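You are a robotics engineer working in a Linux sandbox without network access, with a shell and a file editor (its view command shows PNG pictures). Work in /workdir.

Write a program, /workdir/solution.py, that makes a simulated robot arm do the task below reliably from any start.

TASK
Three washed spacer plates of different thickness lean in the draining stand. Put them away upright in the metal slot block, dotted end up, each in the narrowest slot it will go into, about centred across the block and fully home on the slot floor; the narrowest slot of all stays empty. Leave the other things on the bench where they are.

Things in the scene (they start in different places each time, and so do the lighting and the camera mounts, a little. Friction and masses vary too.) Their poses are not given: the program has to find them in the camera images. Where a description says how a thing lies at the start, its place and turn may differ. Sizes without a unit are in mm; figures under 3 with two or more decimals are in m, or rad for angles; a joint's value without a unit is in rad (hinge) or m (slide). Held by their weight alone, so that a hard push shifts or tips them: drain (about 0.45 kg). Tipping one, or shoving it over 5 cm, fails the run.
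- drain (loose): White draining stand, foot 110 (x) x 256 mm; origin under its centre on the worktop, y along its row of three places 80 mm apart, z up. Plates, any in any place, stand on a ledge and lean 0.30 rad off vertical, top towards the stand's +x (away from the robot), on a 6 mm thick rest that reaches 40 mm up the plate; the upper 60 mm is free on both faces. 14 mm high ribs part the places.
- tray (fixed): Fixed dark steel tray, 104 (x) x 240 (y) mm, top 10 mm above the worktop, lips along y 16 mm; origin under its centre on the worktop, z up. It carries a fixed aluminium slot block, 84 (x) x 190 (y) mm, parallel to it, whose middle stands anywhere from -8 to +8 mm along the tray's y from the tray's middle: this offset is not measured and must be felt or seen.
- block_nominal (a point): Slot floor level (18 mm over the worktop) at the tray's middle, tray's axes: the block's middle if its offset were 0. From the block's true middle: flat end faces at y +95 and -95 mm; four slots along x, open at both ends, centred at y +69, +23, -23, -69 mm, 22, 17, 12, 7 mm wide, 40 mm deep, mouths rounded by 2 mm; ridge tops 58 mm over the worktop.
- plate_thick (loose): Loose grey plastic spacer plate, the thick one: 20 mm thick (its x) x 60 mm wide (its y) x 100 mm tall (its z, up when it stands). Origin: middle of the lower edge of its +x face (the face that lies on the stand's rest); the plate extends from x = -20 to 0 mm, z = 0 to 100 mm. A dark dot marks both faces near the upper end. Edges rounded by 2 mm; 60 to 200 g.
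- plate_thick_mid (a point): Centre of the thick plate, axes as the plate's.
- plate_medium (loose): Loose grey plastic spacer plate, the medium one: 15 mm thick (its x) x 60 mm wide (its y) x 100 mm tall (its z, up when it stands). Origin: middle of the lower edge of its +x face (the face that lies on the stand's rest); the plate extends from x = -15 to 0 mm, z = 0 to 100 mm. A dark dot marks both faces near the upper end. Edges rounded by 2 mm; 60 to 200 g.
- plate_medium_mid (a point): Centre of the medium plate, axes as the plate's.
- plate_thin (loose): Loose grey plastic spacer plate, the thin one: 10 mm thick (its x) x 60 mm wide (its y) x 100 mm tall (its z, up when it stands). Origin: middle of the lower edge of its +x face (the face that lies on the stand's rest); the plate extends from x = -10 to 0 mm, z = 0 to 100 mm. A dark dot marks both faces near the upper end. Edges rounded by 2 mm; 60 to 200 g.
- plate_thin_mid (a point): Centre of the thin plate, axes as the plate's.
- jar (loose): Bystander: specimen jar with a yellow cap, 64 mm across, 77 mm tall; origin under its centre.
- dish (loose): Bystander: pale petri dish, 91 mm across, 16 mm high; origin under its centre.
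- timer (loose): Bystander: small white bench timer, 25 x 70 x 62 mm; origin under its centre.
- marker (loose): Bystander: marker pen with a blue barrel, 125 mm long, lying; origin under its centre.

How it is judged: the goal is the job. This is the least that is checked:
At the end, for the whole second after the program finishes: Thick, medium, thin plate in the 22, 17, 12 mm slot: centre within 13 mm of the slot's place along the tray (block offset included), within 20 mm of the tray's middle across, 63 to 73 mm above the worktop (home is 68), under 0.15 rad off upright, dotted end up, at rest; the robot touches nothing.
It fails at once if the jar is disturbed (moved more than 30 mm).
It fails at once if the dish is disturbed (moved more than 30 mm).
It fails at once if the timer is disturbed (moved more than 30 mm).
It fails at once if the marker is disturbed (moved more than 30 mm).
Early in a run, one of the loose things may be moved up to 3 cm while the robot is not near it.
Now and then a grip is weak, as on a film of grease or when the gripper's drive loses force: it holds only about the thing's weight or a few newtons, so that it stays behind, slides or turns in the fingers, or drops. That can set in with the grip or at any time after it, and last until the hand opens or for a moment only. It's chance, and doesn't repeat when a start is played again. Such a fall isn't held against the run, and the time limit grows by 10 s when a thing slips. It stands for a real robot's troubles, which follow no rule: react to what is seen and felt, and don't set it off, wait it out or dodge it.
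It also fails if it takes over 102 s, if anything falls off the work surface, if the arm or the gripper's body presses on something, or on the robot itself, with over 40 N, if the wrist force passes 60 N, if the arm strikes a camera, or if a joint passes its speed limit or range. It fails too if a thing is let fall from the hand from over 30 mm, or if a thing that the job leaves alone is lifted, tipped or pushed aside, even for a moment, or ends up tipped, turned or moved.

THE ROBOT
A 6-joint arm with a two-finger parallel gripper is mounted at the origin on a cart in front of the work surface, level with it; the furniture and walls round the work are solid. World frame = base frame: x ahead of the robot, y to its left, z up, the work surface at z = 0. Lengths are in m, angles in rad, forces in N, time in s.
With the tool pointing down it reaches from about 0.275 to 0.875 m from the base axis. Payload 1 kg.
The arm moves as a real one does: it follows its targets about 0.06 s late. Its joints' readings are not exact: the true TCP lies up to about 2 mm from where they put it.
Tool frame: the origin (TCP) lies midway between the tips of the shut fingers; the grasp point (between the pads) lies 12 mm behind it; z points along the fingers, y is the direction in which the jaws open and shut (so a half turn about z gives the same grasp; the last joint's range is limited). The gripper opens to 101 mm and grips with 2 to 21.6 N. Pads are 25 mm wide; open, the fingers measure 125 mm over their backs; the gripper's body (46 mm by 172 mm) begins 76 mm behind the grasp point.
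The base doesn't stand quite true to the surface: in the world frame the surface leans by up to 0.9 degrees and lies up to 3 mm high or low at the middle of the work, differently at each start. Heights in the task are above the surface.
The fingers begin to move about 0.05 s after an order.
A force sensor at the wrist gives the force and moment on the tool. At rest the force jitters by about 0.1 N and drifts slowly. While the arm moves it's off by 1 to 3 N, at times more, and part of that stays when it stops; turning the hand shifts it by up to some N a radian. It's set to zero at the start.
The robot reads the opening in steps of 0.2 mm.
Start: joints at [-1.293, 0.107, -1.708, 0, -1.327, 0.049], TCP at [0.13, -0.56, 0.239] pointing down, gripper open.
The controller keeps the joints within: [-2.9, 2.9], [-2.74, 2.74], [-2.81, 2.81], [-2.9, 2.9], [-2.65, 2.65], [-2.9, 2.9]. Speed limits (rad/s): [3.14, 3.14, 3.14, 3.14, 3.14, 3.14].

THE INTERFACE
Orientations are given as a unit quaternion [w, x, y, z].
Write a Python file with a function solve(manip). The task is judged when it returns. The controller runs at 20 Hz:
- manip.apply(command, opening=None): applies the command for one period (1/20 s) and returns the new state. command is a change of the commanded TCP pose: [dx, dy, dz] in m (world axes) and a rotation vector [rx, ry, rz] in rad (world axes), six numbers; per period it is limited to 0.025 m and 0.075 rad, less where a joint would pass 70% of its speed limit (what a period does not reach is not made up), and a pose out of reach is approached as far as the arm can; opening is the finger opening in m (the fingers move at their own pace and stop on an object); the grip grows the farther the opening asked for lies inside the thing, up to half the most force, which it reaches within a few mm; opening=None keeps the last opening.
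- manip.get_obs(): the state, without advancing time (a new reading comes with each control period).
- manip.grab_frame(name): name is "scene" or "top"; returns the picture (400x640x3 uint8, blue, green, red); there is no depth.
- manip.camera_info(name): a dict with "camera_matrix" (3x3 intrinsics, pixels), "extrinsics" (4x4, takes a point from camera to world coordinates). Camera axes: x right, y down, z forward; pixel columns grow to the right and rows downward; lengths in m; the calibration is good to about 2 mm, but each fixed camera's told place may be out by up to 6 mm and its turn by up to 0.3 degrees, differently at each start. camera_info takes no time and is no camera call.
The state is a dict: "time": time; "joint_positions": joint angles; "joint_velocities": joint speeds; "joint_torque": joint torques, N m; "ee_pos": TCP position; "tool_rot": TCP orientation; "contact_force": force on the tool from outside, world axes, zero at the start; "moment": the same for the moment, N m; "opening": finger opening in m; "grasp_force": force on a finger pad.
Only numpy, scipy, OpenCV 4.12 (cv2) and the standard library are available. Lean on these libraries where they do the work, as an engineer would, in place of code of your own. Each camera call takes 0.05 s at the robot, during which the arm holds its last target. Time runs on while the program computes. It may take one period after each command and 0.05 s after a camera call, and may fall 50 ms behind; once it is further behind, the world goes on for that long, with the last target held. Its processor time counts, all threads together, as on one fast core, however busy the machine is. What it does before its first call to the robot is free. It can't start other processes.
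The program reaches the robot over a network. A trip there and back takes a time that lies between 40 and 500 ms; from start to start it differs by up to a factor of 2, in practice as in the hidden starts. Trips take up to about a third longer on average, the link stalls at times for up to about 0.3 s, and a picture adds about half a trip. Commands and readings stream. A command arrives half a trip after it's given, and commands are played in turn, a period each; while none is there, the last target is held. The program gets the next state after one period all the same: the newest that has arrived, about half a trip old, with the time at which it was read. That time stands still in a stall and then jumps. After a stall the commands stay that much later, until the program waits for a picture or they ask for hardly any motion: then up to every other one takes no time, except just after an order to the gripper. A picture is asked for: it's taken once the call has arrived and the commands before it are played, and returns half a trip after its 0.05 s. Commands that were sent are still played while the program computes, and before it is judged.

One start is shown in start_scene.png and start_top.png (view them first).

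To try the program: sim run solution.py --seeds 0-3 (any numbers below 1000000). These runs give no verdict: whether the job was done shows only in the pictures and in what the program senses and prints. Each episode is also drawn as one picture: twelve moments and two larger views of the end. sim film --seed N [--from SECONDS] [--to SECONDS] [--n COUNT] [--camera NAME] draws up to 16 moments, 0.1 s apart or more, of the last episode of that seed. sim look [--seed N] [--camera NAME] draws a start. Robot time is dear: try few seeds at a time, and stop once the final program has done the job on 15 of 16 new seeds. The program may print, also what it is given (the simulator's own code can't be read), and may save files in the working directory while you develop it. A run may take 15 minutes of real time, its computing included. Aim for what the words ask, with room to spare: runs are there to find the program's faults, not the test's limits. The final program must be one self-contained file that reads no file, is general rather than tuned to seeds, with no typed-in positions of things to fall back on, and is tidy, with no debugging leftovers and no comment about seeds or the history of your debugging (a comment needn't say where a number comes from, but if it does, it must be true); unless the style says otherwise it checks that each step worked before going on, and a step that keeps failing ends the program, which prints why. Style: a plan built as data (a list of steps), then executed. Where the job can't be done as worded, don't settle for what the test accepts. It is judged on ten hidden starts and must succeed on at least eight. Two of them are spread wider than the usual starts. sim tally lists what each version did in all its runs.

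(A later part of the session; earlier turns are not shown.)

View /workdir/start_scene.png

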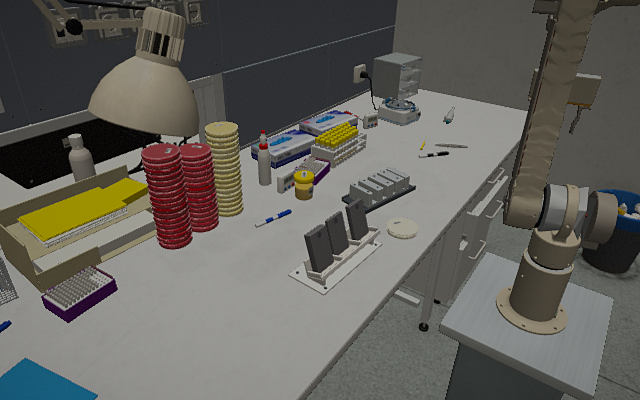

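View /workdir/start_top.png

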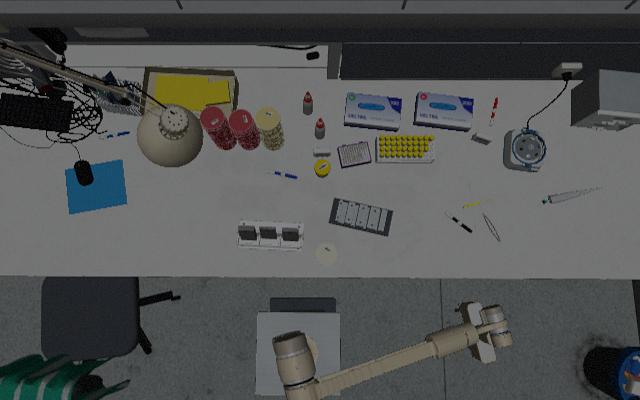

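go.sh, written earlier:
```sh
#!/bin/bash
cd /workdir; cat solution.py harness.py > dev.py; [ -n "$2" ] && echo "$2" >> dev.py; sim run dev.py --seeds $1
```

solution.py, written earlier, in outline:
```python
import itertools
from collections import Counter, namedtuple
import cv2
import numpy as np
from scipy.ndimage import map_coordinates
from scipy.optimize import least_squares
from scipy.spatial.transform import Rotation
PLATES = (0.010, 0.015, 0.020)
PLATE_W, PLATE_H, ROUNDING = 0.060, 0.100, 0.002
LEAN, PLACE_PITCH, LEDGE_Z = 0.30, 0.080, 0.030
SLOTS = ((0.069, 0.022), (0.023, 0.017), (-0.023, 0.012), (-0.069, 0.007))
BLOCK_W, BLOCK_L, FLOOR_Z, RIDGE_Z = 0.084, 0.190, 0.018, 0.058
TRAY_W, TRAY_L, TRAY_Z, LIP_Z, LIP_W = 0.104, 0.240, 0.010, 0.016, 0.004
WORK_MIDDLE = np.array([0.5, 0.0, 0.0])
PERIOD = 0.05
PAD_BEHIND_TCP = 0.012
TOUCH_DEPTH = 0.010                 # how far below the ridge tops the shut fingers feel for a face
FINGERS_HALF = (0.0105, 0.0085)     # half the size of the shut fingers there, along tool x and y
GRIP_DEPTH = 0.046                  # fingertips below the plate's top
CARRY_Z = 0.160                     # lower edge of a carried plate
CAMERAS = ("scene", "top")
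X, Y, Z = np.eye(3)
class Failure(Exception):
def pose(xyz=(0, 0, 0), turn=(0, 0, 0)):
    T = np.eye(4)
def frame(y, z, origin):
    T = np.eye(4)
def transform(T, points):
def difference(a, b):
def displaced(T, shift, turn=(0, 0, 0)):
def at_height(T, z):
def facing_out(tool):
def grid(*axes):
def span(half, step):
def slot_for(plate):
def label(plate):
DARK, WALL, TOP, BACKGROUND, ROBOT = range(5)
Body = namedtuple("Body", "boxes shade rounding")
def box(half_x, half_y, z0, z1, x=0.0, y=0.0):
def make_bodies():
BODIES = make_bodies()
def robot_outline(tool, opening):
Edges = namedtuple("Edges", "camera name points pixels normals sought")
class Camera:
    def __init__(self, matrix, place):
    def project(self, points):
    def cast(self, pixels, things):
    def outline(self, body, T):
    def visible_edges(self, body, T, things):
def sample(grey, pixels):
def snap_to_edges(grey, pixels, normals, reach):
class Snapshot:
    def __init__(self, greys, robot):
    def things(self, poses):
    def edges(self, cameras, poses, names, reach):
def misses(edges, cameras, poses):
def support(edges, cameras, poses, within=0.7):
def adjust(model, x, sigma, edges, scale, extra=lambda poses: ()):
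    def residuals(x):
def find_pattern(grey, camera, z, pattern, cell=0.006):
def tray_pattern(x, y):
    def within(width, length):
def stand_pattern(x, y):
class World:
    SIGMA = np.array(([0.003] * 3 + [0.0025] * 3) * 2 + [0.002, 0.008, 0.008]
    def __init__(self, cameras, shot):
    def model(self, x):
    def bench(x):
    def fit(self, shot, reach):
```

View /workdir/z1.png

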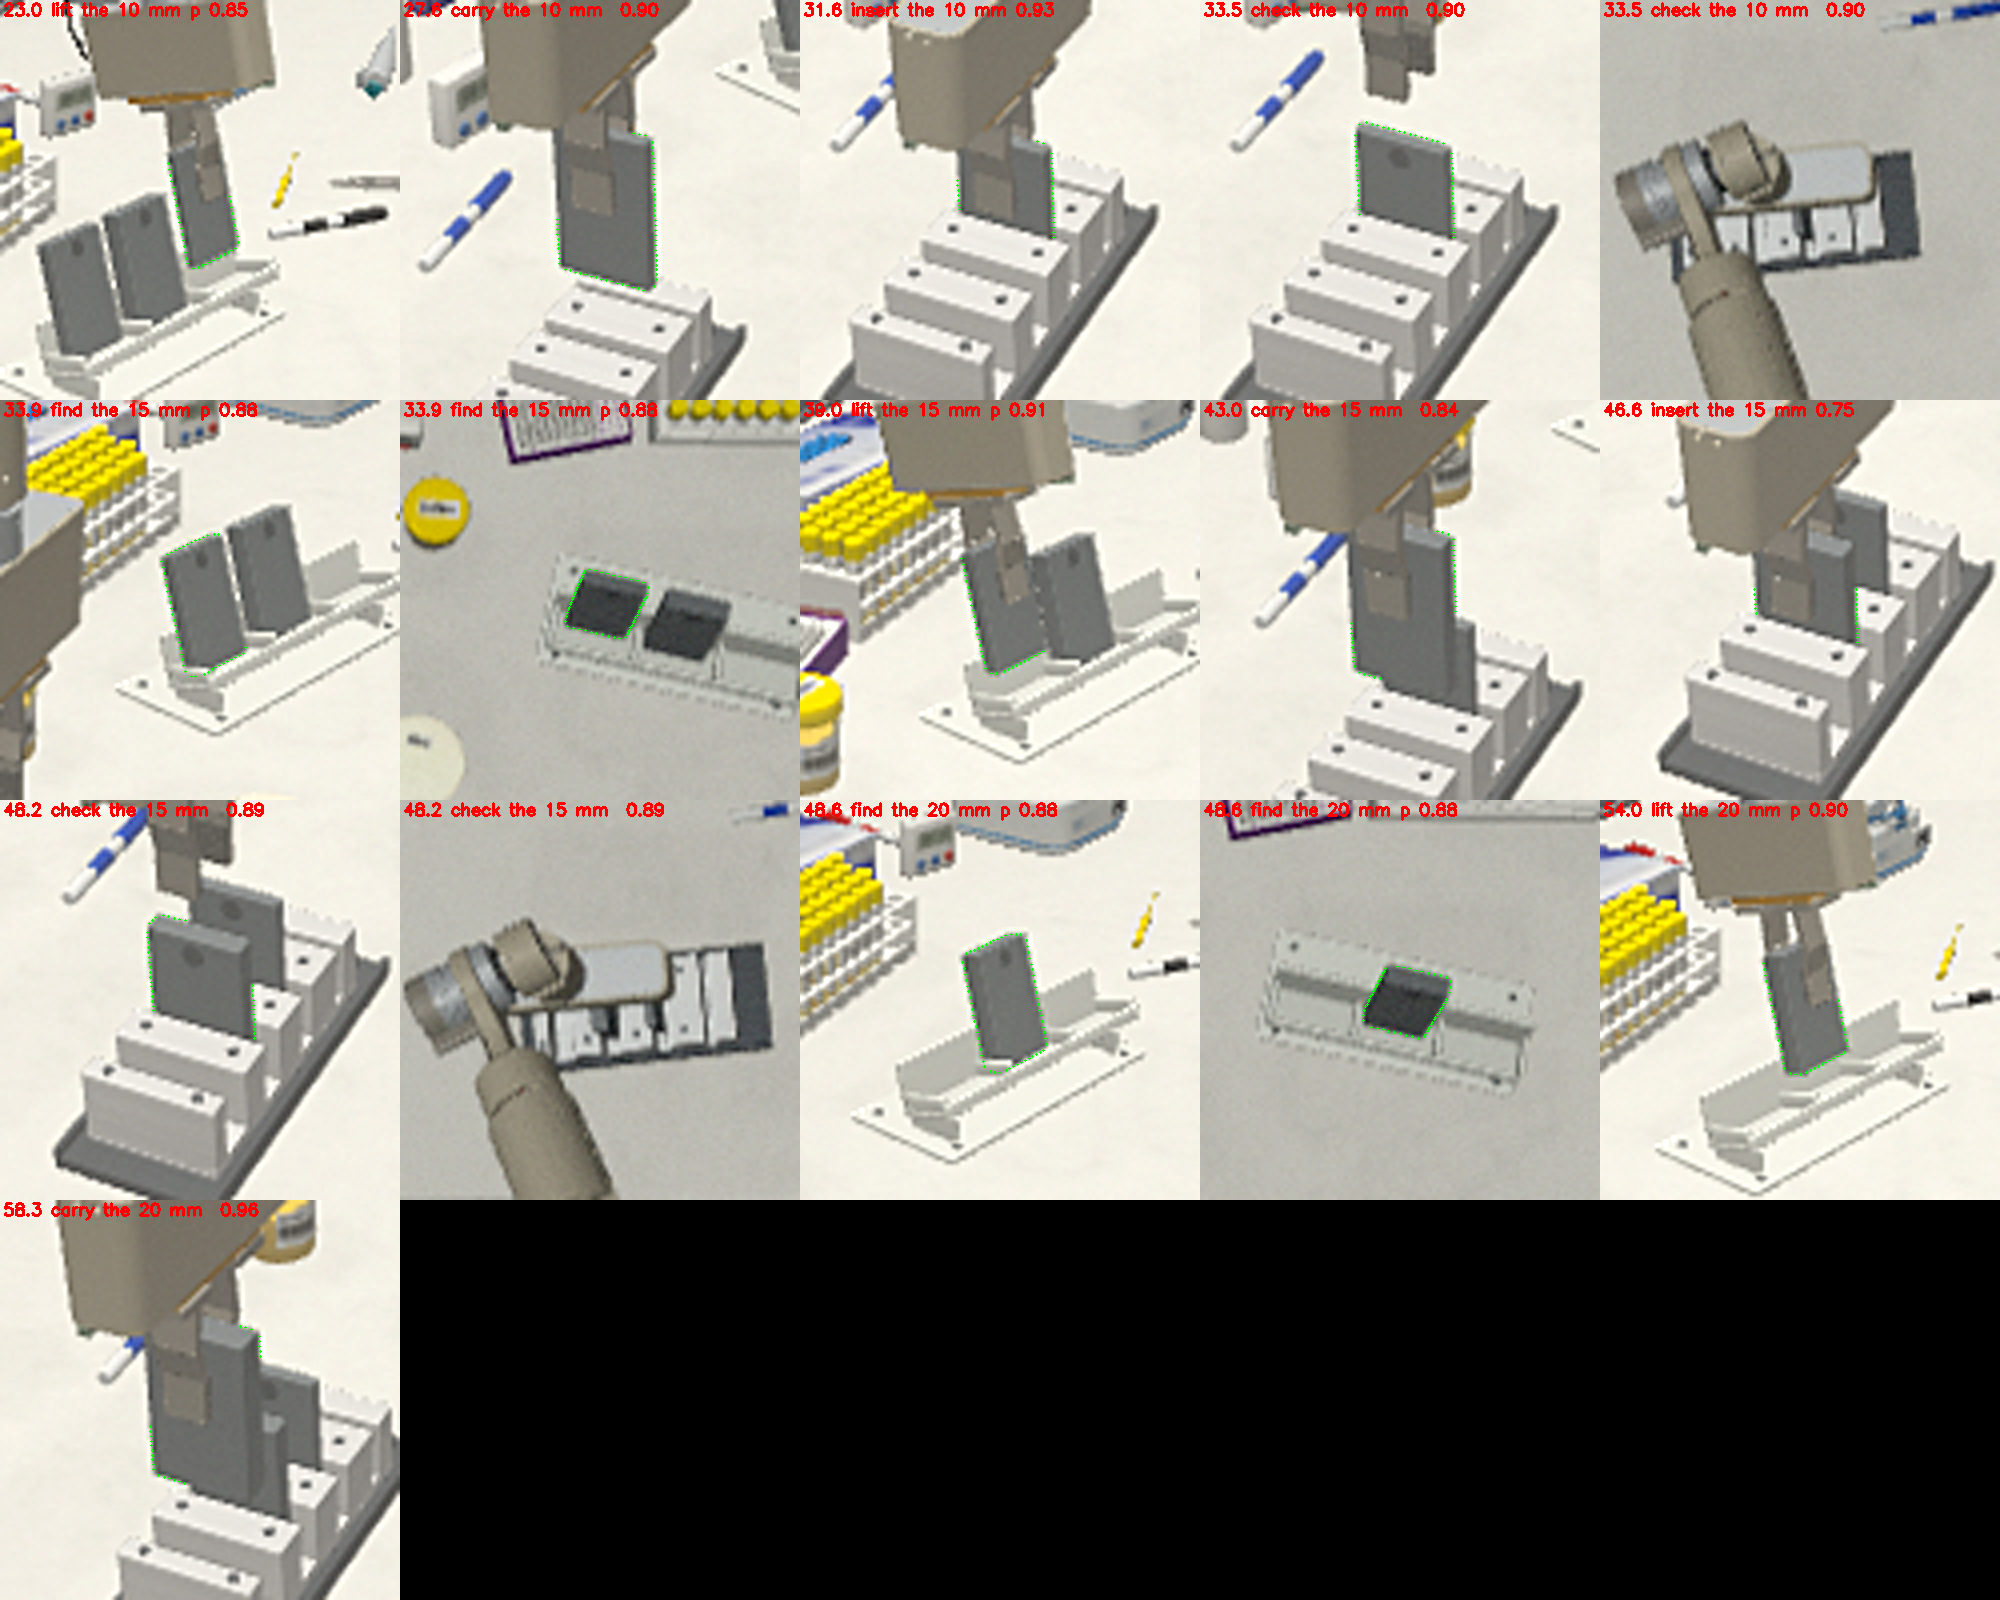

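```bash
cd /workdir; cat > tb.py <<'E'
import sys,pickle
from solution import *
np.set_printoptions(precision=1,suppress=True,linewidth=220,floatmode='fixed')
L=pickle.load(open('data/r%s.pkl'%sys.argv[1],'rb')); t0,t1=map(float,sys.argv[2:4]); k=int(sys.argv[4])
B=np.linalg.inv(L['fits'][-1][6]['block'])
for st,T,op,o in L['ticks'][::k]:
    if t0<=o['time']<=t1:
        P=B@pose(o['ee_pos'],Rotation.from_quat(o['tool_rot'],scalar_first=True).as_rotvec())
        print('%.2f'%o['time'],st[:7],P[:3,3]*1e3,difference(B@T,P)*1e3,B[:3,:3]@o['contact_force'],(B[:3,:3]@o['moment']*1e3).astype(int),'%.1f %.1f'%(o['opening']*1e3,o['grasp_force']))
E
python3 tb.py 320065 28.5 33 3;echo; python3 tb.py 320065 43.8 46.5 3; echo; python3 tb.py 320065 59.7 66 2; echo; python3 tb.py 340836 27.3 31 4;  python3 tb.py 340836 59.5 63.4 4; sim film --seed 0 --from 59.9 --to 65 --n 4
```

```text
28.73 insert  [  4.9 -23.0 114.4] [-0.2  0.0 -0.3  0.0  0.3  0.0] [-0.6  0.2 -1.2] [10 33 13] 9.9 10.8
28.88 insert  [  5.3 -22.8 114.7] [ 0.2  0.2  4.6  0.4 -1.0  0.1] [-1.2  0.0 -1.1] [15 49  3] 9.9 10.8
29.02 insert  [  6.0 -22.7 111.4] [ 1.0  0.3  2.3  0.8 -2.4  0.0] [ 0.1  1.0 -0.4] [14 13  4] 9.9 10.8
29.18 insert  [  5.7 -22.9 108.3] [ 0.6  0.1  3.4  0.4 -1.7  0.2] [-0.4 -0.8 -0.9] [-15  22  14] 9.9 10.8
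29.33 insert  [  4.9 -23.1 103.7] [-0.2 -0.1  1.5 -0.2  0.6 -0.1] [-0.5 -0.0 -0.6] [ 6 31  6] 9.9 10.8
29.48 insert  [  5.7 -22.9 101.2] [ 0.7  0.1  3.2  0.4 -1.7  0.1] [-0.2  0.2 -1.1] [6 8 0] 9.9 10.8
29.62 insert  [  4.6 -23.2  96.6] [-0.5 -0.2  1.9 -0.3  1.4 -0.3] [-1.3  0.5 -2.2] [ 7 56  0] 9.9 10.8
29.78 insert  [  5.7 -23.0  93.4] [ 0.6  0.0  2.5  0.4 -1.2 -0.2] [-0.7  1.2 -0.5] [31 24  7] 9.9 10.8
29.93 insert  [  4.6 -23.3  89.5] [-0.4 -0.3  2.5 -0.2  1.2 -0.4] [-0.7  0.4 -1.5] [ 0 67  7] 9.9 10.8
30.07 insert  [  5.3 -23.0  85.8] [ 0.2 -0.0  2.3  0.2 -0.4 -0.2] [-0.5 -0.4 -0.8] [ 0 26  7] 9.9 10.8
30.15 insert  [  4.7 -23.1  83.6] [-0.4 -0.1  4.2 -0.1  1.0 -0.1] [-1.2  0.0 -0.7] [20 41  4] 9.9 10.8
30.38 insert  [  4.4 -23.0  80.4] [-0.6 -0.0  1.8 -0.1  1.5 -0.0] [-0.5  0.1 -1.5] [ 4 53  3] 9.9 10.8
30.53 insert  [  5.6 -22.9  79.0] [ 0.5  0.1  3.4  0.1 -1.1  0.4] [-0.2 -0.9 -0.7] [-67 -12  17] 9.9 10.8
30.68 insert  [  5.6 -22.9  76.0] [ 0.5  0.1  3.0  0.2 -1.2  0.4] [-0.6 -0.5 -0.7] [-58 -16  11] 9.9 10.8
30.83 insert  [  5.2 -23.0  72.8] [ 0.2  0.0  2.9  0.1 -0.4  0.1] [ 0.1 -0.1 -0.7] [-36   9  15] 9.9 10.8
30.98 insert  [  5.3 -23.0  70.3] [ 0.3  0.0  3.4 -0.2 -0.1 -0.1] [-0.9 -0.6  2.0] [-57 180   6] 9.9 10.8
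31.12 insert  [  6.6 -22.9  70.0] [ 1.5  0.1  4.6 -0.3 -2.2  1.0] [-2.5 -1.1  5.9] [-243  425   23] 10.0 10.8
31.27 insert  [  7.5 -22.8  69.9] [ 2.2  0.2  4.2 -0.4 -3.4  1.8] [-2.7 -1.2  9.5] [-329  608   48] 10.0 10.8
31.62 insert  [  7.4 -22.9  70.0] [ 0.6 -0.0  0.0  0.2 -1.9  0.2] [-0.2 -1.0  1.9] [-204   -5   29] 10.0 10.8
31.75 release [  7.3 -22.9  70.0] [ 0.6 -0.0  0.0  0.1 -1.8  0.3] [ 0.1 -0.7  1.7] [-200  -60   28] 10.0 10.8
31.82 release [  5.9 -22.2  69.0] [-0.8  0.6 -1.0  1.4  1.5 -1.3] [0.1 0.4 0.0] [34 36  3] 14.7 0.0
32.06 release [  5.4 -22.3  68.7] [-1.4  0.5 -1.3  1.0  2.8 -1.3] [-0.7  0.4  0.1] [-6 38  5] 21.9 0.0
32.21 release [  6.1 -22.1  69.3] [ -0.5   0.7 -10.4   1.4   1.1  -1.1] [-0.4 -0.1  0.2] [ 9  6 10] 22.0 0.0
32.37 release [  4.1 -22.8  70.1] [ -2.2   0.0 -34.4   0.1   5.8  -1.4] [-0.9 -0.2 -0.6] [16 25  5] 22.0 0.0
32.52 release [  4.3 -22.7  89.1] [ -1.6   0.1 -44.1  -0.3   4.4  -0.3] [-0.8 -0.1 -0.7] [-2 38  5] 22.0 0.0
32.66 release [  5.7 -22.0 117.9] [  0.0   0.8 -34.8   1.2  -0.5   0.4] [-0.1 -0.9 -0.7] [ 1 26  4] 22.0 0.0
32.81 release [  6.2 -21.5 145.1] [  0.5   1.3 -10.8   2.1  -3.6   0.9] [-0.8 -0.6  1.0] [15 37  8] 22.0 0.0
32.96 release [  6.5 -21.7 157.6] [ 0.9  1.1  1.7  2.0 -4.6  0.8] [-0.5 -0.3  0.5] [ 8 32  5] 22.0 0.0

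43.84 insert  [  3.8  23.0 113.2] [-0.5 -0.0  2.3 -0.3  1.1  0.1] [-1.2 -0.1 -1.6] [ 1 71  6] 14.9 10.8
44.00 insert  [  5.6  23.7 111.3] [ 1.4  0.7  3.0  1.5 -3.6  0.2] [-0.8 -0.6 -0.9] [16 -3  0] 14.9 10.8
44.16 insert  [  4.8  23.2 108.8] [ 0.5  0.2  3.5  0.4 -1.6  0.7] [-0.3  0.4 -1.2] [-10   0  22] 14.9 10.8
44.29 insert  [  5.0  23.2 106.1] [ 0.7  0.2  2.6  0.5 -1.9  0.3] [-0.4  0.3 -1.4] [-17  13  13] 14.9 10.8
44.45 insert  [  3.8  22.8 102.7] [-0.5 -0.2  3.2 -0.5  1.1  0.1] [-1.3  0.9 -1.6] [-9 52  1] 14.9 10.8
44.60 insert  [ 4.8 23.1 99.8] [ 0.5  0.1  2.3  0.4 -1.2  0.0] [-0.2 -0.8 -0.5] [-4 21  6] 14.9 10.8
44.76 insert  [ 3.7 22.8 96.6] [-0.6 -0.2  3.0 -0.4  1.4 -0.2] [-1.4 -0.1 -1.5] [-5 64  4] 14.9 10.8
44.89 insert  [ 5.1 23.1 94.3] [ 0.8  0.1  2.7  0.6 -1.9 -0.0] [ 0.5 -0.2 -0.6] [-24   0   8] 14.9 10.8
45.05 insert  [ 3.9 22.7 90.0] [-0.4 -0.3  2.1 -0.2  1.0 -0.4] [-0.8 -1.1 -0.8] [-18  44   1] 14.9 10.8
45.19 insert  [ 4.7 23.1 86.7] [ 0.5  0.1  2.3  0.6 -0.9 -0.4] [-0.6 -0.7 -1.2] [ 4 20 10] 14.9 10.8
45.35 insert  [ 4.1 22.9 82.8] [-0.1 -0.1  2.6  0.1  0.2 -0.3] [-0.8 -0.3 -1.1] [16 43 10] 14.9 10.8
45.50 insert  [ 4.4 23.1 78.8] [ 0.2  0.1  1.9  0.2 -0.2  0.0] [-1.1 -0.9 -1.2] [-2 28 15] 14.9 10.8
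45.56 insert  [ 3.8 22.9 77.2] [-0.4 -0.1  4.6 -0.3  1.1 -0.2] [-1.4 -0.9 -1.5] [-1 45 10] 14.9 10.8
45.80 insert  [ 3.8 23.1 73.0] [-0.4  0.1  2.4 -0.0  0.8  0.2] [-1.2 -0.2 -0.4] [-9 82 15] 14.9 10.8
45.95 insert  [ 4.6 23.1 70.2] [ 0.3  0.1  2.8 -0.1 -0.8  0.8] [-0.9 -0.3  3.7] [-20  16  19] 14.9 10.8
46.10 insert  [ 5.6 23.3 69.9] [ 1.3  0.3  4.8 -0.1 -1.8  0.9] [-2.8 -0.9  5.7] [-216  471   19] 14.9 10.8
46.25 insert  [ 6.5 23.4 69.8] [ 1.6  0.2  2.4 -0.2 -2.9  1.5] [-3.0 -1.4  9.3] [-366  589   47] 14.9 10.8

59.73 insert  [  4.4  69.4 112.2] [ 0.4  0.4  3.9  1.0 -1.6  0.2] [-0.4 -0.1 -1.7] [10 32  1] 20.1 10.7
59.84 insert  [  5.2  69.7 109.6] [ 1.2  0.7  2.4  1.6 -2.9  0.1] [-0.7  0.3 -1.8] [ 20 -16   4] 20.1 10.7
59.93 insert  [  5.0  69.6 108.7] [ 1.0  0.6  4.1  1.2 -2.7  0.8] [-0.2 -0.7  0.3] [-33  71  23] 20.1 10.7
60.03 insert  [  5.8  69.9 108.6] [ 1.8  0.9  4.9  1.5 -3.9  0.9] [-1.6 -0.8  4.2] [-110  360   11] 19.9 10.8
60.14 insert  [  6.2  69.2 104.4] [ 1.9  0.1 -0.3  1.7 -4.8 -0.6] [ 1.4 -0.5 -2.3] [ -25 -139    7] 19.9 10.8
60.23 insert  [  0.2  68.2 100.7] [ -5.1  -1.4 -10.0  -2.4  12.2  -0.9] [-2.5  1.6 -3.4] [199 220  61] 19.9 10.8
60.33 insert  [  3.2  68.3 106.8] [-2.7 -1.6 -6.8 -2.7  6.7 -1.5] [ 0.2  0.0 -1.5] [11 16  5] 19.9 10.8
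60.43 insert  [  6.9  70.6 114.1] [ 2.0 -0.1  0.9  2.6 -5.0  0.0] [-0.0  0.8 -1.1] [ 69 -55   4] 19.9 10.8
60.54 insert  [  4.2  70.2 112.6] [ 0.2 -1.3 -0.2 -0.1  0.1 -0.6] [-0.8 -0.6 -1.9] [-34  44   6] 19.9 10.8
60.63 insert  [  3.9  71.5 112.5] [-0.1  0.0 -0.2  0.4  0.1 -0.1] [-0.4  0.6 -2.1] [37  9  6] 19.9 10.8
60.73 insert  [  4.4  71.5 113.3] [ 0.4  0.0  0.5  0.5 -1.2 -0.1] [-0.4 -0.4 -1.5] [ 0 11  6] 19.9 10.8
60.83 insert  [  3.3  71.1 112.2] [-0.7 -0.4 -0.6 -0.7  1.8 -0.2] [-0.7 -0.4 -2.2] [-27  56   8] 19.9 10.8
60.94 insert  [  4.5  71.8 113.2] [ 0.5  0.3  3.4  0.8 -1.5  0.0] [-0.0 -0.2 -1.1] [14  5  2] 19.9 10.8
61.02 insert  [  5.0  72.0 111.3] [ 1.0  0.5  3.1  1.2 -2.4 -0.1] [ 0.0 -0.3 -1.5] [ 13 -20   1] 19.9 10.8
61.14 insert  [  4.8  71.8 109.0] [ 0.8  0.3  2.7  0.7 -1.8  0.1] [-0.3 -0.4 -1.5] [  0 -18  15] 19.9 10.8
61.23 insert  [  5.5  72.2 108.7] [ 1.4  0.7  4.7  1.2 -3.3  0.5] [-0.9 -0.6  2.1] [  0 109  11] 19.9 10.8
61.34 insert  [  6.4  72.5 108.7] [ 2.4  1.0  5.0  1.8 -5.3  0.7] [-2.0 -0.3  6.8] [-69 338  17] 19.9 10.8
61.42 insert  [  6.5  72.6 108.7] [ 2.2  1.0  3.9  1.6 -5.0  0.7] [-2.2 -0.5  7.4] [-87 357  13] 19.9 10.8
61.53 insert  [  6.5  72.6 108.7] [ 0.8  0.3 -2.0  0.7 -1.9  0.2] [-1.7 -0.4  5.7] [-53 239  15] 19.9 10.8
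61.62 insert  [  5.7  72.3 108.8] [-0.8 -0.2 -4.9  0.2  1.4 -0.9] [ 0.5  0.3 -1.7] [  73 -103    5] 19.9 10.8
61.71 insert  [  3.2  71.3 109.9] [-2.0  1.8 -3.4 -1.8  4.9 -0.3] [-1.6 -0.5 -2.5] [-44 122  12] 19.9 10.8
61.83 insert  [  4.6  70.5 112.2] [ 0.5  4.0 -0.6  0.6 -1.2  1.3] [-0.6  0.2 -2.0] [17 35  0] 19.9 10.8
61.94 insert  [  4.1  67.5 112.3] [ 0.1  1.0 -0.5  0.0 -0.2  0.8] [-0.2  0.3 -1.6] [18 -7  4] 19.9 10.8
62.03 insert  [  3.7  66.4 112.3] [-0.3 -0.1 -0.5 -0.6  0.9  0.2] [-0.7  0.2 -2.4] [20  3  0] 19.9 10.8
62.14 insert  [  3.8  66.6 112.7] [-0.2  0.1 -0.1 -0.3  0.4  0.3] [-0.5 -0.0 -1.8] [ 4 30  4] 19.9 10.8
62.24 insert  [  3.7  66.7 112.6] [-0.3  0.2  1.3 -0.1  0.5  0.3] [-0.6  0.4 -1.9] [28 25 12] 19.9 10.8
62.27 insert  [  3.7  66.6 112.6] [-0.3  0.1  4.3 -0.1  0.5  0.3] [-0.9  0.2 -1.8] [ 4 56  9] 19.9 10.8
62.43 insert  [  4.5  67.0 109.2] [ 0.4  0.5  1.6  0.9 -1.5  0.2] [-0.2  1.1 -1.9] [26 -3  8] 19.9 10.8
62.52 insert  [  4.7  67.0 109.0] [ 0.7  0.5  2.9  1.0 -2.2  0.6] [-0.4  0.2 -1.2] [18  8 16] 19.9 10.8
62.63 insert  [  4.9  67.1 108.8] [ 0.9  0.6  4.8  0.8 -2.1  0.4] [-2.0 -0.1  3.0] [-69 248  -5] 19.9 10.8
62.73 insert  [  6.3  67.6 108.7] [ 2.3  1.1  4.9  1.9 -5.3  0.4] [-2.3 -1.0  5.8] [-104  327   -3] 19.9 10.8
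62.83 insert  [  4.5  67.9 103.2] [-0.0  1.1 -4.4  3.9 -0.2  0.3] [-0.7  0.8 -2.6] [566 -11  53] 19.9 10.8
62.94 insert  [  1.7  67.9 103.6] [-3.6  0.7 -9.6  2.4  8.0  0.6] [-0.6  3.7 -3.1] [832  68  76] 19.9 10.8
63.02 insert  [  3.3  67.5 110.0] [-1.9 -0.8 -3.6 -0.4  4.0 -1.4] [-2.2  2.2 -1.0] [272  38 -27] 19.9 10.8
63.12 insert  [  5.9  65.8 113.7] [ 1.7 -7.2  0.8 -2.7 -3.1 -1.0] [ 0.7 -0.7 -0.5] [-42 -89   7] 19.9 10.8
63.24 insert  [  2.9  71.2 111.8] [-1.1 -2.8 -1.0 -2.1  2.9 -1.2] [-1.2  0.3 -2.8] [21 77  1] 19.9 10.8
63.33 insert  [  3.3  73.3 112.1] [-0.8 -0.7 -0.7 -1.3  1.8 -0.4] [-0.8  0.1 -2.3] [45 31  5] 19.9 10.8
63.42 insert  [  4.1  73.4 112.6] [ 0.1 -0.6 -0.2 -0.9  0.1 -0.5] [-0.6  0.3 -1.7] [ 19 -16  10] 19.9 10.8
63.52 insert  [  3.7  73.5 112.5] [-0.4 -0.5 -0.3 -0.9  1.1 -0.5] [-1.1 -0.1 -1.8] [-4 36  8] 19.9 10.8
63.63 insert  [  3.9  73.7 112.7] [-0.1 -0.3 -0.1 -0.5  0.5 -0.4] [-0.8 -0.2 -2.1] [ 1 17  8] 19.9 10.8
63.72 insert  [  4.0  73.9 112.7] [-0.0 -0.1  2.9 -0.2  0.2 -0.3] [-0.7 -0.3 -2.0] [ 9 17  9] 19.9 10.8
63.83 insert  [  5.4  74.8 111.4] [ 1.3  0.8  3.7  1.6 -3.1 -0.1] [-0.3  0.7 -2.5] [ 32 -15   6] 19.9 10.8
63.93 insert  [  4.7  74.3 108.7] [ 0.7  0.3  2.3  0.2 -1.0 -0.2] [-1.5 -0.6  0.8] [19  2 -8] 19.9 10.8
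64.03 insert  [  5.5  74.8 108.7] [ 1.5  0.8  5.0  1.3 -2.9  0.3] [-1.0 -0.2  1.1] [ 10 124   9] 19.9 10.8
64.12 insert  [  5.8  75.0 108.7] [ 1.8  1.0  5.0  1.2 -3.5  0.9] [-2.6 -0.1  6.5] [-108  459   14] 19.9 10.8
64.24 insert  [  6.4  75.2 108.7] [ 2.2  1.1  3.9  1.8 -4.8  0.8] [-2.4 -0.7  6.9] [-108  470   13] 19.9 10.8
64.33 insert  [  6.3  75.2 108.7] [ 1.0  0.5 -2.1  1.1 -2.6  0.2] [-2.1 -0.7  6.0] [-68 363  19] 19.9 10.8
64.43 insert  [  5.3  74.8 108.8] [-0.5 -0.2 -4.9  0.3  0.7 -0.7] [ 0.7  0.5 -1.4] [ 43 -73   1] 19.9 10.8
64.54 insert  [  3.4  74.1 110.5] [-1.7  3.0 -2.8 -1.4  4.0  0.3] [-1.2  0.5 -0.9] [ 4 57  4] 19.9 10.8
64.62 insert  [  4.7  73.4 112.3] [ 0.5  8.4 -0.6  1.7 -1.3  2.3] [-1.0  0.8 -1.3] [107  25   2] 19.9 10.8
64.74 insert  [  4.2  65.2 112.6] [ 0.1  1.2 -0.2 -0.7  0.1  0.2] [ 0.0 -0.3 -1.7] [-61   1   5] 19.9 10.8
64.84 insert  [  3.5  63.9 112.1] [-0.5 -0.1 -0.6 -0.4  1.2 -0.1] [-0.7  0.3 -2.2] [19 24  9] 19.9 10.8
64.93 insert  [  4.0  64.0 112.7] [-0.0  0.0 -0.1  0.0 -0.0  0.1] [-0.5  0.3 -1.6] [ 9  4 11] 19.9 10.8
65.04 insert  [  3.6  64.0 112.4] [-0.4  0.0  1.1 -0.1  0.9  0.1] [-0.9  0.1 -2.1] [18 33 11] 19.9 10.8
65.12 insert  [  4.2  64.0 112.4] [ 0.2  0.0  4.1  0.3 -0.8 -0.0] [-1.1 -0.4 -1.7] [-14  29   5] 19.9 10.8
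65.23 insert  [  5.1  64.6 110.0] [ 1.1  0.6  2.6  1.6 -3.0  0.2] [-1.0 -0.0 -2.2] [29 -4  7] 19.9 10.8
65.32 insert  [  5.2  64.7 108.8] [ 1.2  0.7  3.7  1.6 -3.4  0.3] [ 0.6  0.2 -0.5] [ 35 -69   8] 19.9 10.8
65.42 insert  [  5.2  64.7 108.8] [ 1.2  0.7  4.9  1.0 -2.5  0.1] [-1.6  0.1  4.0] [-70 316 -17] 19.9 10.8
65.53 insert  [  6.1  64.9 108.7] [ 2.0  0.9  5.0  1.3 -4.1  0.3] [-2.1 -0.1  7.7] [-141  528   -2] 19.9 10.8
65.57 insert  [  6.1  64.9 108.8] [ 1.4  0.6  1.2  1.0 -3.1  0.2] [-2.2 -0.2  7.6] [-153  510   -1] 19.9 10.8
65.57 insert  [  6.1  64.9 108.8] [ 0.6  0.2 -4.4  0.5 -1.3  0.0] [-2.2 -0.2  7.6] [-153  510   -1] 19.9 10.8

27.38 insert  [  2.7 -23.2 117.1] [ 0.3 -0.2  3.3 -0.6 -0.9  0.2] [ 0.1  0.9 -0.7] [ 18 -12  14] 9.9 10.8
27.61 insert  [  4.0 -23.6 115.3] [ 1.6 -0.6  3.5 -1.9 -4.3  0.2] [ 0.8  1.0 -0.2] [  7 -49   6] 9.9 10.8
27.80 insert  [  2.5 -23.0 112.0] [ 0.1  0.0  4.6 -0.2 -0.4  0.1] [-0.2  0.5 -0.7] [ 19 -17  17] 9.9 10.8
28.01 insert  [  2.4 -23.0 107.2] [-0.0  0.0  0.9  0.1  0.1 -0.1] [ 0.9  0.4 -0.8] [ 13 -16  15] 9.9 10.8
28.22 insert  [  3.1 -23.3 106.6] [ 0.8 -0.3  6.1 -1.0 -2.2  0.0] [ 0.7  1.2 -0.3] [ 20 -11  19] 9.9 10.8
28.41 insert  [  1.7 -22.7  99.5] [-0.7  0.3  0.7  0.9  1.9 -0.2] [ 0.5  0.1 -1.8] [ 14 -12   2] 9.9 10.8
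28.60 insert  [  3.3 -23.3 100.0] [ 0.9 -0.3  5.7 -1.0 -2.4  0.0] [ 0.4  0.2 -0.4] [ 14 -13  10] 9.9 10.8
28.80 insert  [  1.5 -22.6  93.0] [-0.9  0.4  0.9  1.1  2.4 -0.2] [ 0.5  1.1 -1.3] [17 -3 15] 9.9 10.8
28.99 insert  [  3.0 -23.2  93.4] [ 0.6 -0.2  5.0 -0.6 -1.7 -0.0] [ 0.5  1.1 -0.4] [25  5 18] 9.9 10.8
29.22 insert  [  1.6 -22.7  87.5] [-0.8  0.3  2.1  0.9  1.9 -0.2] [-0.2  1.2 -1.6] [33  5 17] 9.9 10.8
29.42 insert  [  3.2 -23.3  85.8] [ 0.8 -0.3  3.3 -0.8 -2.1 -0.1] [ 0.8  1.2 -0.9] [  9 -39   7] 9.9 10.8
29.61 insert  [  1.6 -22.7  81.6] [-0.8  0.3  3.6  0.9  2.1 -0.2] [ 0.7  0.9 -0.9] [25  9 16] 9.9 10.8
29.81 insert  [  2.6 -23.0  78.0] [ 0.2 -0.0  1.5 -0.1 -0.5 -0.0] [-0.1  0.8 -1.5] [23 -1  9] 9.9 10.8
29.99 insert  [  2.2 -22.9  76.1] [-0.2  0.1  4.9  0.1  0.4  0.0] [ 0.8  1.0 -0.9] [  6 -12   5] 9.9 10.8
30.20 insert  [  2.9 -23.1  72.3] [ 0.5 -0.1  2.3 -0.3 -0.5  0.2] [-0.6  1.2 -0.5] [46 74 16] 9.9 10.8
30.41 insert  [  3.6 -23.4  72.1] [ 1.2 -0.4  5.0 -1.1 -2.3  0.1] [0.0 2.1 4.1] [185 217  16] 9.9 10.8
30.60 insert  [  3.7 -23.4  72.1] [ 0.6 -0.2  2.5 -0.5 -0.5  0.2] [-1.7  3.0  9.0] [375 567  10] 9.9 10.8
59.57 insert  [  4.0  69.0 117.3] [ 0.2 -0.0  0.0 -0.2 -0.4  0.1] [ 0.8  1.1 -1.3] [18 13 14] 20.1 10.7
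59.78 insert  [  4.2  69.0 117.7] [ 0.4 -0.0  1.9 -0.3 -1.1  0.1] [ 0.3  0.8 -1.4] [ 12 -12   7] 20.1 10.7
59.97 insert  [  4.8  68.8 117.1] [ 1.0 -0.2  5.2 -0.7 -2.9  0.1] [ 0.4  0.2 -1.7] [21 11  8] 20.1 10.7
60.17 insert  [  3.4  69.2 112.0] [-0.5  0.2  2.0  0.5  1.4 -0.0] [-1.1  0.5 -1.3] [56 96 10] 20.1 10.7
60.35 insert  [  4.4  68.9 111.2] [ 0.6 -0.1  4.2 -0.4 -1.7  0.0] [ 0.7  0.9 -1.2] [15 23  2] 20.1 10.7
60.58 insert  [  3.0  69.0 106.2] [-0.8  0.0  3.0  0.1  2.1  0.1] [-0.5  0.1 -2.1] [-47  56  16] 20.1 10.7
60.77 insert  [  4.4  68.9 103.5] [ 0.6 -0.0  2.3 -0.2 -1.4 -0.2] [-0.5  1.0 -1.3] [16  1  6] 20.1 10.7
60.98 insert  [  3.8  69.0 100.9] [-0.0 -0.0  4.9 -0.1  0.0  0.0] [-0.1  0.9 -1.7] [-20  16  15] 20.1 10.7
61.15 insert  [ 4.0 69.0 96.8] [ 0.1 -0.0  1.5 -0.0 -0.3 -0.1] [-0.2  0.6 -1.4] [-29   9  15] 20.1 10.7
61.29 insert  [ 3.1 69.0 94.4] [-0.8  0.0  5.1  0.2  1.9  0.1] [-0.1  0.1 -1.6] [-83  33  28] 20.1 10.7
61.58 insert  [ 3.3 69.0 91.2] [-0.5 -0.0  3.1  0.1  1.1 -0.1] [-0.3 -0.1 -1.1] [-53  72  14] 20.1 10.7
61.77 insert  [ 3.6 69.0 87.8] [-0.2 -0.0  3.3 -0.1  0.4  0.0] [ 0.3  0.1 -1.2] [-59  41  13] 20.1 10.7
61.97 insert  [ 4.1 69.0 84.4] [ 0.3  0.0  3.7 -0.2 -0.7  0.1] [ 0.2  0.3 -1.5] [-57 -13  19] 20.1 10.7
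62.18 insert  [ 3.5 69.0 79.9] [-0.3 -0.0  2.6  0.0  0.9 -0.1] [ 0.4  0.3 -1.4] [-84  11  21] 20.1 10.7
62.38 insert  [ 4.2 68.9 77.1] [ 0.4 -0.0  2.9 -0.1 -0.9 -0.2] [ 0.8  0.5 -1.7] [-53   0  18] 20.1 10.7
62.58 insert  [ 3.7 68.9 73.6] [-0.2 -0.0  4.1 -0.0  0.4 -0.0] [ 0.0  0.1 -1.3] [-76  49  22] 20.1 10.7
62.77 insert  [ 5.5 69.5 71.9] [ 1.7  0.5  4.2  0.4 -2.8 -1.0] [0.3 1.7 3.4] [205 245 -21] 19.9 10.8
62.98 insert  [ 5.7 69.3 71.9] [ 1.0  0.1  2.5 -0.2 -1.5 -0.1] [-1.4  1.9  8.0] [337 525  -5] 19.9 10.8
picture: /workdir/pics/part_0_0.png
```

```bash
cd /workdir; cat > exp1.py <<'E'
def touch(job,point,normal,tag):
    arm=job.arm; B=job.world.poses['block']
    st=job.over_block(np.array(point)+0.02*normal)
    arm.arrive(at_height(arm.target,.1),at_height(st,.1),st)
    _press(arm,-B[:3,:3]@normal,.03,3.0)
    print('   TOUCH',tag,(transform(np.linalg.inv(B),arm.pose[:3,3])*1e3).round(2).tolist())
    arm.move(st)
def extra(job):
    touch(job,(0,-.095,.048),-Y,'-y'); touch(job,(0,.095,.048),Y,'+y'); touch(job,(.042,.046,.048),X,'+x')
    job.arm.move(at_height(job.arm.target,.15))
def scan(job,plate):
    arm=job.arm; B=job.world.poses['block']; Bi=np.linalg.inv(B)
    for off in (-6,-4,-3,-2,-1,0,1,2,3,4,6,3,2,1,0,-1,-2,-3):
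        arm.arrive(displaced(job.tool_for(plate,.044),off*1e-3*B[:3,1])); arm.watch(.2)
        n=len(LOG['ticks']); r=_press(arm,-B[:3,2],.011,7,speed=.012)
        z0=transform(Bi,job.tool_for(plate,.04)[:3,3])
        S=[t[3] for t in LOG['ticks'][n:]]
        P=(transform(Bi,[s['ee_pos'] for s in S])-z0)*1e3; F=np.array([s['contact_force'] for s in S])-S[0]['contact_force']; M=np.array([s['moment'] for s in S])-S[0]['moment']
        k=np.argmax(F[:,2]>1.8)
        print('   off',off,r,'first',P[k] if k else None,'end',P[-1],'Fzmax %.1f'%F[:,2].max(),'M',(B[:3,:3].T@M[-1]*1e3).astype(int))
        arm.move(at_height(arm.pose,job.tool_for(plate,.044)[2,3]))
_mp=make_plan
def make_plan():
    p=_mp(); q=[s for s in p if '20 mm' in s.name]
    return p[:4]+[Step('extra',extra,(),'extra')]+q[:4]+[Step('scan',scan,(.02,),'scan')]+q[4:]
E
./go.sh 0 "$(cat exp1.py)"
```

```text
seed 0: ran (77.86 s, 1.05 s of it while the program computed)
  peaks (forces smoothed over 0.04 s; joint_speed as a share of its limit): {'wrist_N': 9.92, 'joint_speed': 0.33}
  printed:
    0.0 survey the bench w 100.8 g 0.0
    0.4 feel the block's top w 100.8 g 0.0
          press True 10.2 of 30.0 side [2.6 1.5 0.0] F [-2.8 -1.1 12.2] 1.1s
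          touch axis 2 off 4.1 tilt [ 2.2  9.9 -3.5]
    9.6 feel the block's end w 0.5 g 0.0
          press True 9.8 of 30.0 side [-0.1 -0.0  0.4] F [-0.9  6.1 -2.1] 0.9s
          touch axis 1 off 5.5 tilt [ 1.5 12.7 -3.7]
    12.4 feel the block's side w 0.5 g 0.0
          press True 14.4 of 30.0 side [ 0.1 -0.4 -0.0] F [-7.1 -0.5  4.4] 1.2s
          touch axis 0 off -0.2 tilt [ 1.5 12.7 -3.7]
    15.5 extra w 0.5 g 0.0
       TOUCH -y [0.05, -104.3, 48.32]
       TOUCH +y [0.11, 103.53, 48.19]
       TOUCH +x [56.58, 46.29, 48.44]
    25.8 find the 20 mm plate w 0.5 g 0.0
          fit 0.02 0.88 [ 0.1  0.1 -0.4 -2.9 -1.2  0.9]
    26.3 grasp the 20 mm plate w 0.5 g 0.0
    31.0 lift the 20 mm plate w 20.1 g 10.8
          fit 0.02 0.91 [-0.0 -2.5 -2.4  7.8  0.0  0.0]
    31.8 carry the 20 mm plate w 20.1 g 10.8
          fit 0.02 0.93 [-0.0  6.3  6.2 -7.4 -0.0 -0.1]
    36.4 scan w 20.1 g 10.8
       off -6 True first [ 0.6 -5.7  1.2] end [ 2.1 -5.1  1.0] Fzmax 8.6 M [-149  506  -15]
       off -4 True first [ 1.2 -3.3  1.0] end [ 2.0 -3.0  1.0] Fzmax 9.6 M [-217  485   -7]
       off -3 True first [ 1.2 -2.3  1.0] end [ 2.1 -2.0  0.9] Fzmax 9.1 M [-208  467  -20]
       off -2 False first [ 1.2 -1.3  0.9] end [-0.2 -0.9 -6.6] Fzmax 3.1 M [416  33  43]
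       off -1 False first None end [ 0.1 -0.7 -7.0] Fzmax 0.8 M [28 18  4]
       off 0 False first None end [ 0.0  0.1 -6.8] Fzmax 0.1 M [-10   9   0]
       off 1 True first [0.5 1.2 0.9] end [2.3 1.0 0.4] Fzmax 8.5 M [-495  300   36]
       off 2 True first [0.8 2.5 1.0] end [2.5 3.1 0.9] Fzmax 9.6 M [-80 265   7]
       off 3 True first [1.3 3.8 1.0] end [2.5 4.2 0.9] Fzmax 8.8 M [-82 266  13]
       off 4 True first [1.4 4.8 1.0] end [2.6 5.3 0.9] Fzmax 9.1 M [-86 254   6]
       off 6 True first [1.4 6.9 1.0] end [2.6 7.3 0.9] Fzmax 8.9 M [-78 235  -8]
       off 3 True first [1.3 3.8 1.0] end [2.6 4.2 0.9] Fzmax 8.8 M [-96 235   6]
       off 2 True first [0.8 2.5 1.0] end [2.6 3.2 0.9] Fzmax 9.0 M [-83 279   9]
       off 1 True first [0.8 1.5 0.9] end [2.5 2.1 0.8] Fzmax 9.0 M [-79 278   7]
       off 0 False first None end [ 0.0  0.1 -6.6] Fzmax 0.3 M [7 0 6]
       off -1 False first None end [ 0.0 -0.8 -6.7] Fzmax 0.9 M [ 90 -40   6]
       off -2 True first [ 0.8 -1.6  1.1] end [ 2.2 -1.2  0.7] Fzmax 9.2 M [-159  304  -19]
       off -3 True first [ 1.0 -2.6  1.1] end [ 2.4 -2.1  0.9] Fzmax 9.6 M [-198  299  -14]
    71.2 insert the 20 mm plate w 19.9 g 10.8
          press True 43.3 of 51.0 side [2.4 0.7 0.0] F [-2.4 -2.0  9.1] 2.5s
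          fit 0.02 0.88 [ 0.0  0.3 -0.4 10.2  0.0  0.0]
    74.8 release the 20 mm plate w 19.9 g 10.8
    76.0 check the 20 mm plate w 32.1 g 0.0
          fit 0.02 0.86 [ 0.0 -2.2  0.5  3.2  1.5 -1.2]
    76.4 s: all three plates are home.
    log 320065
seed 0 drawn, picture: /workdir/pics/film_16_0.png
1 run
```

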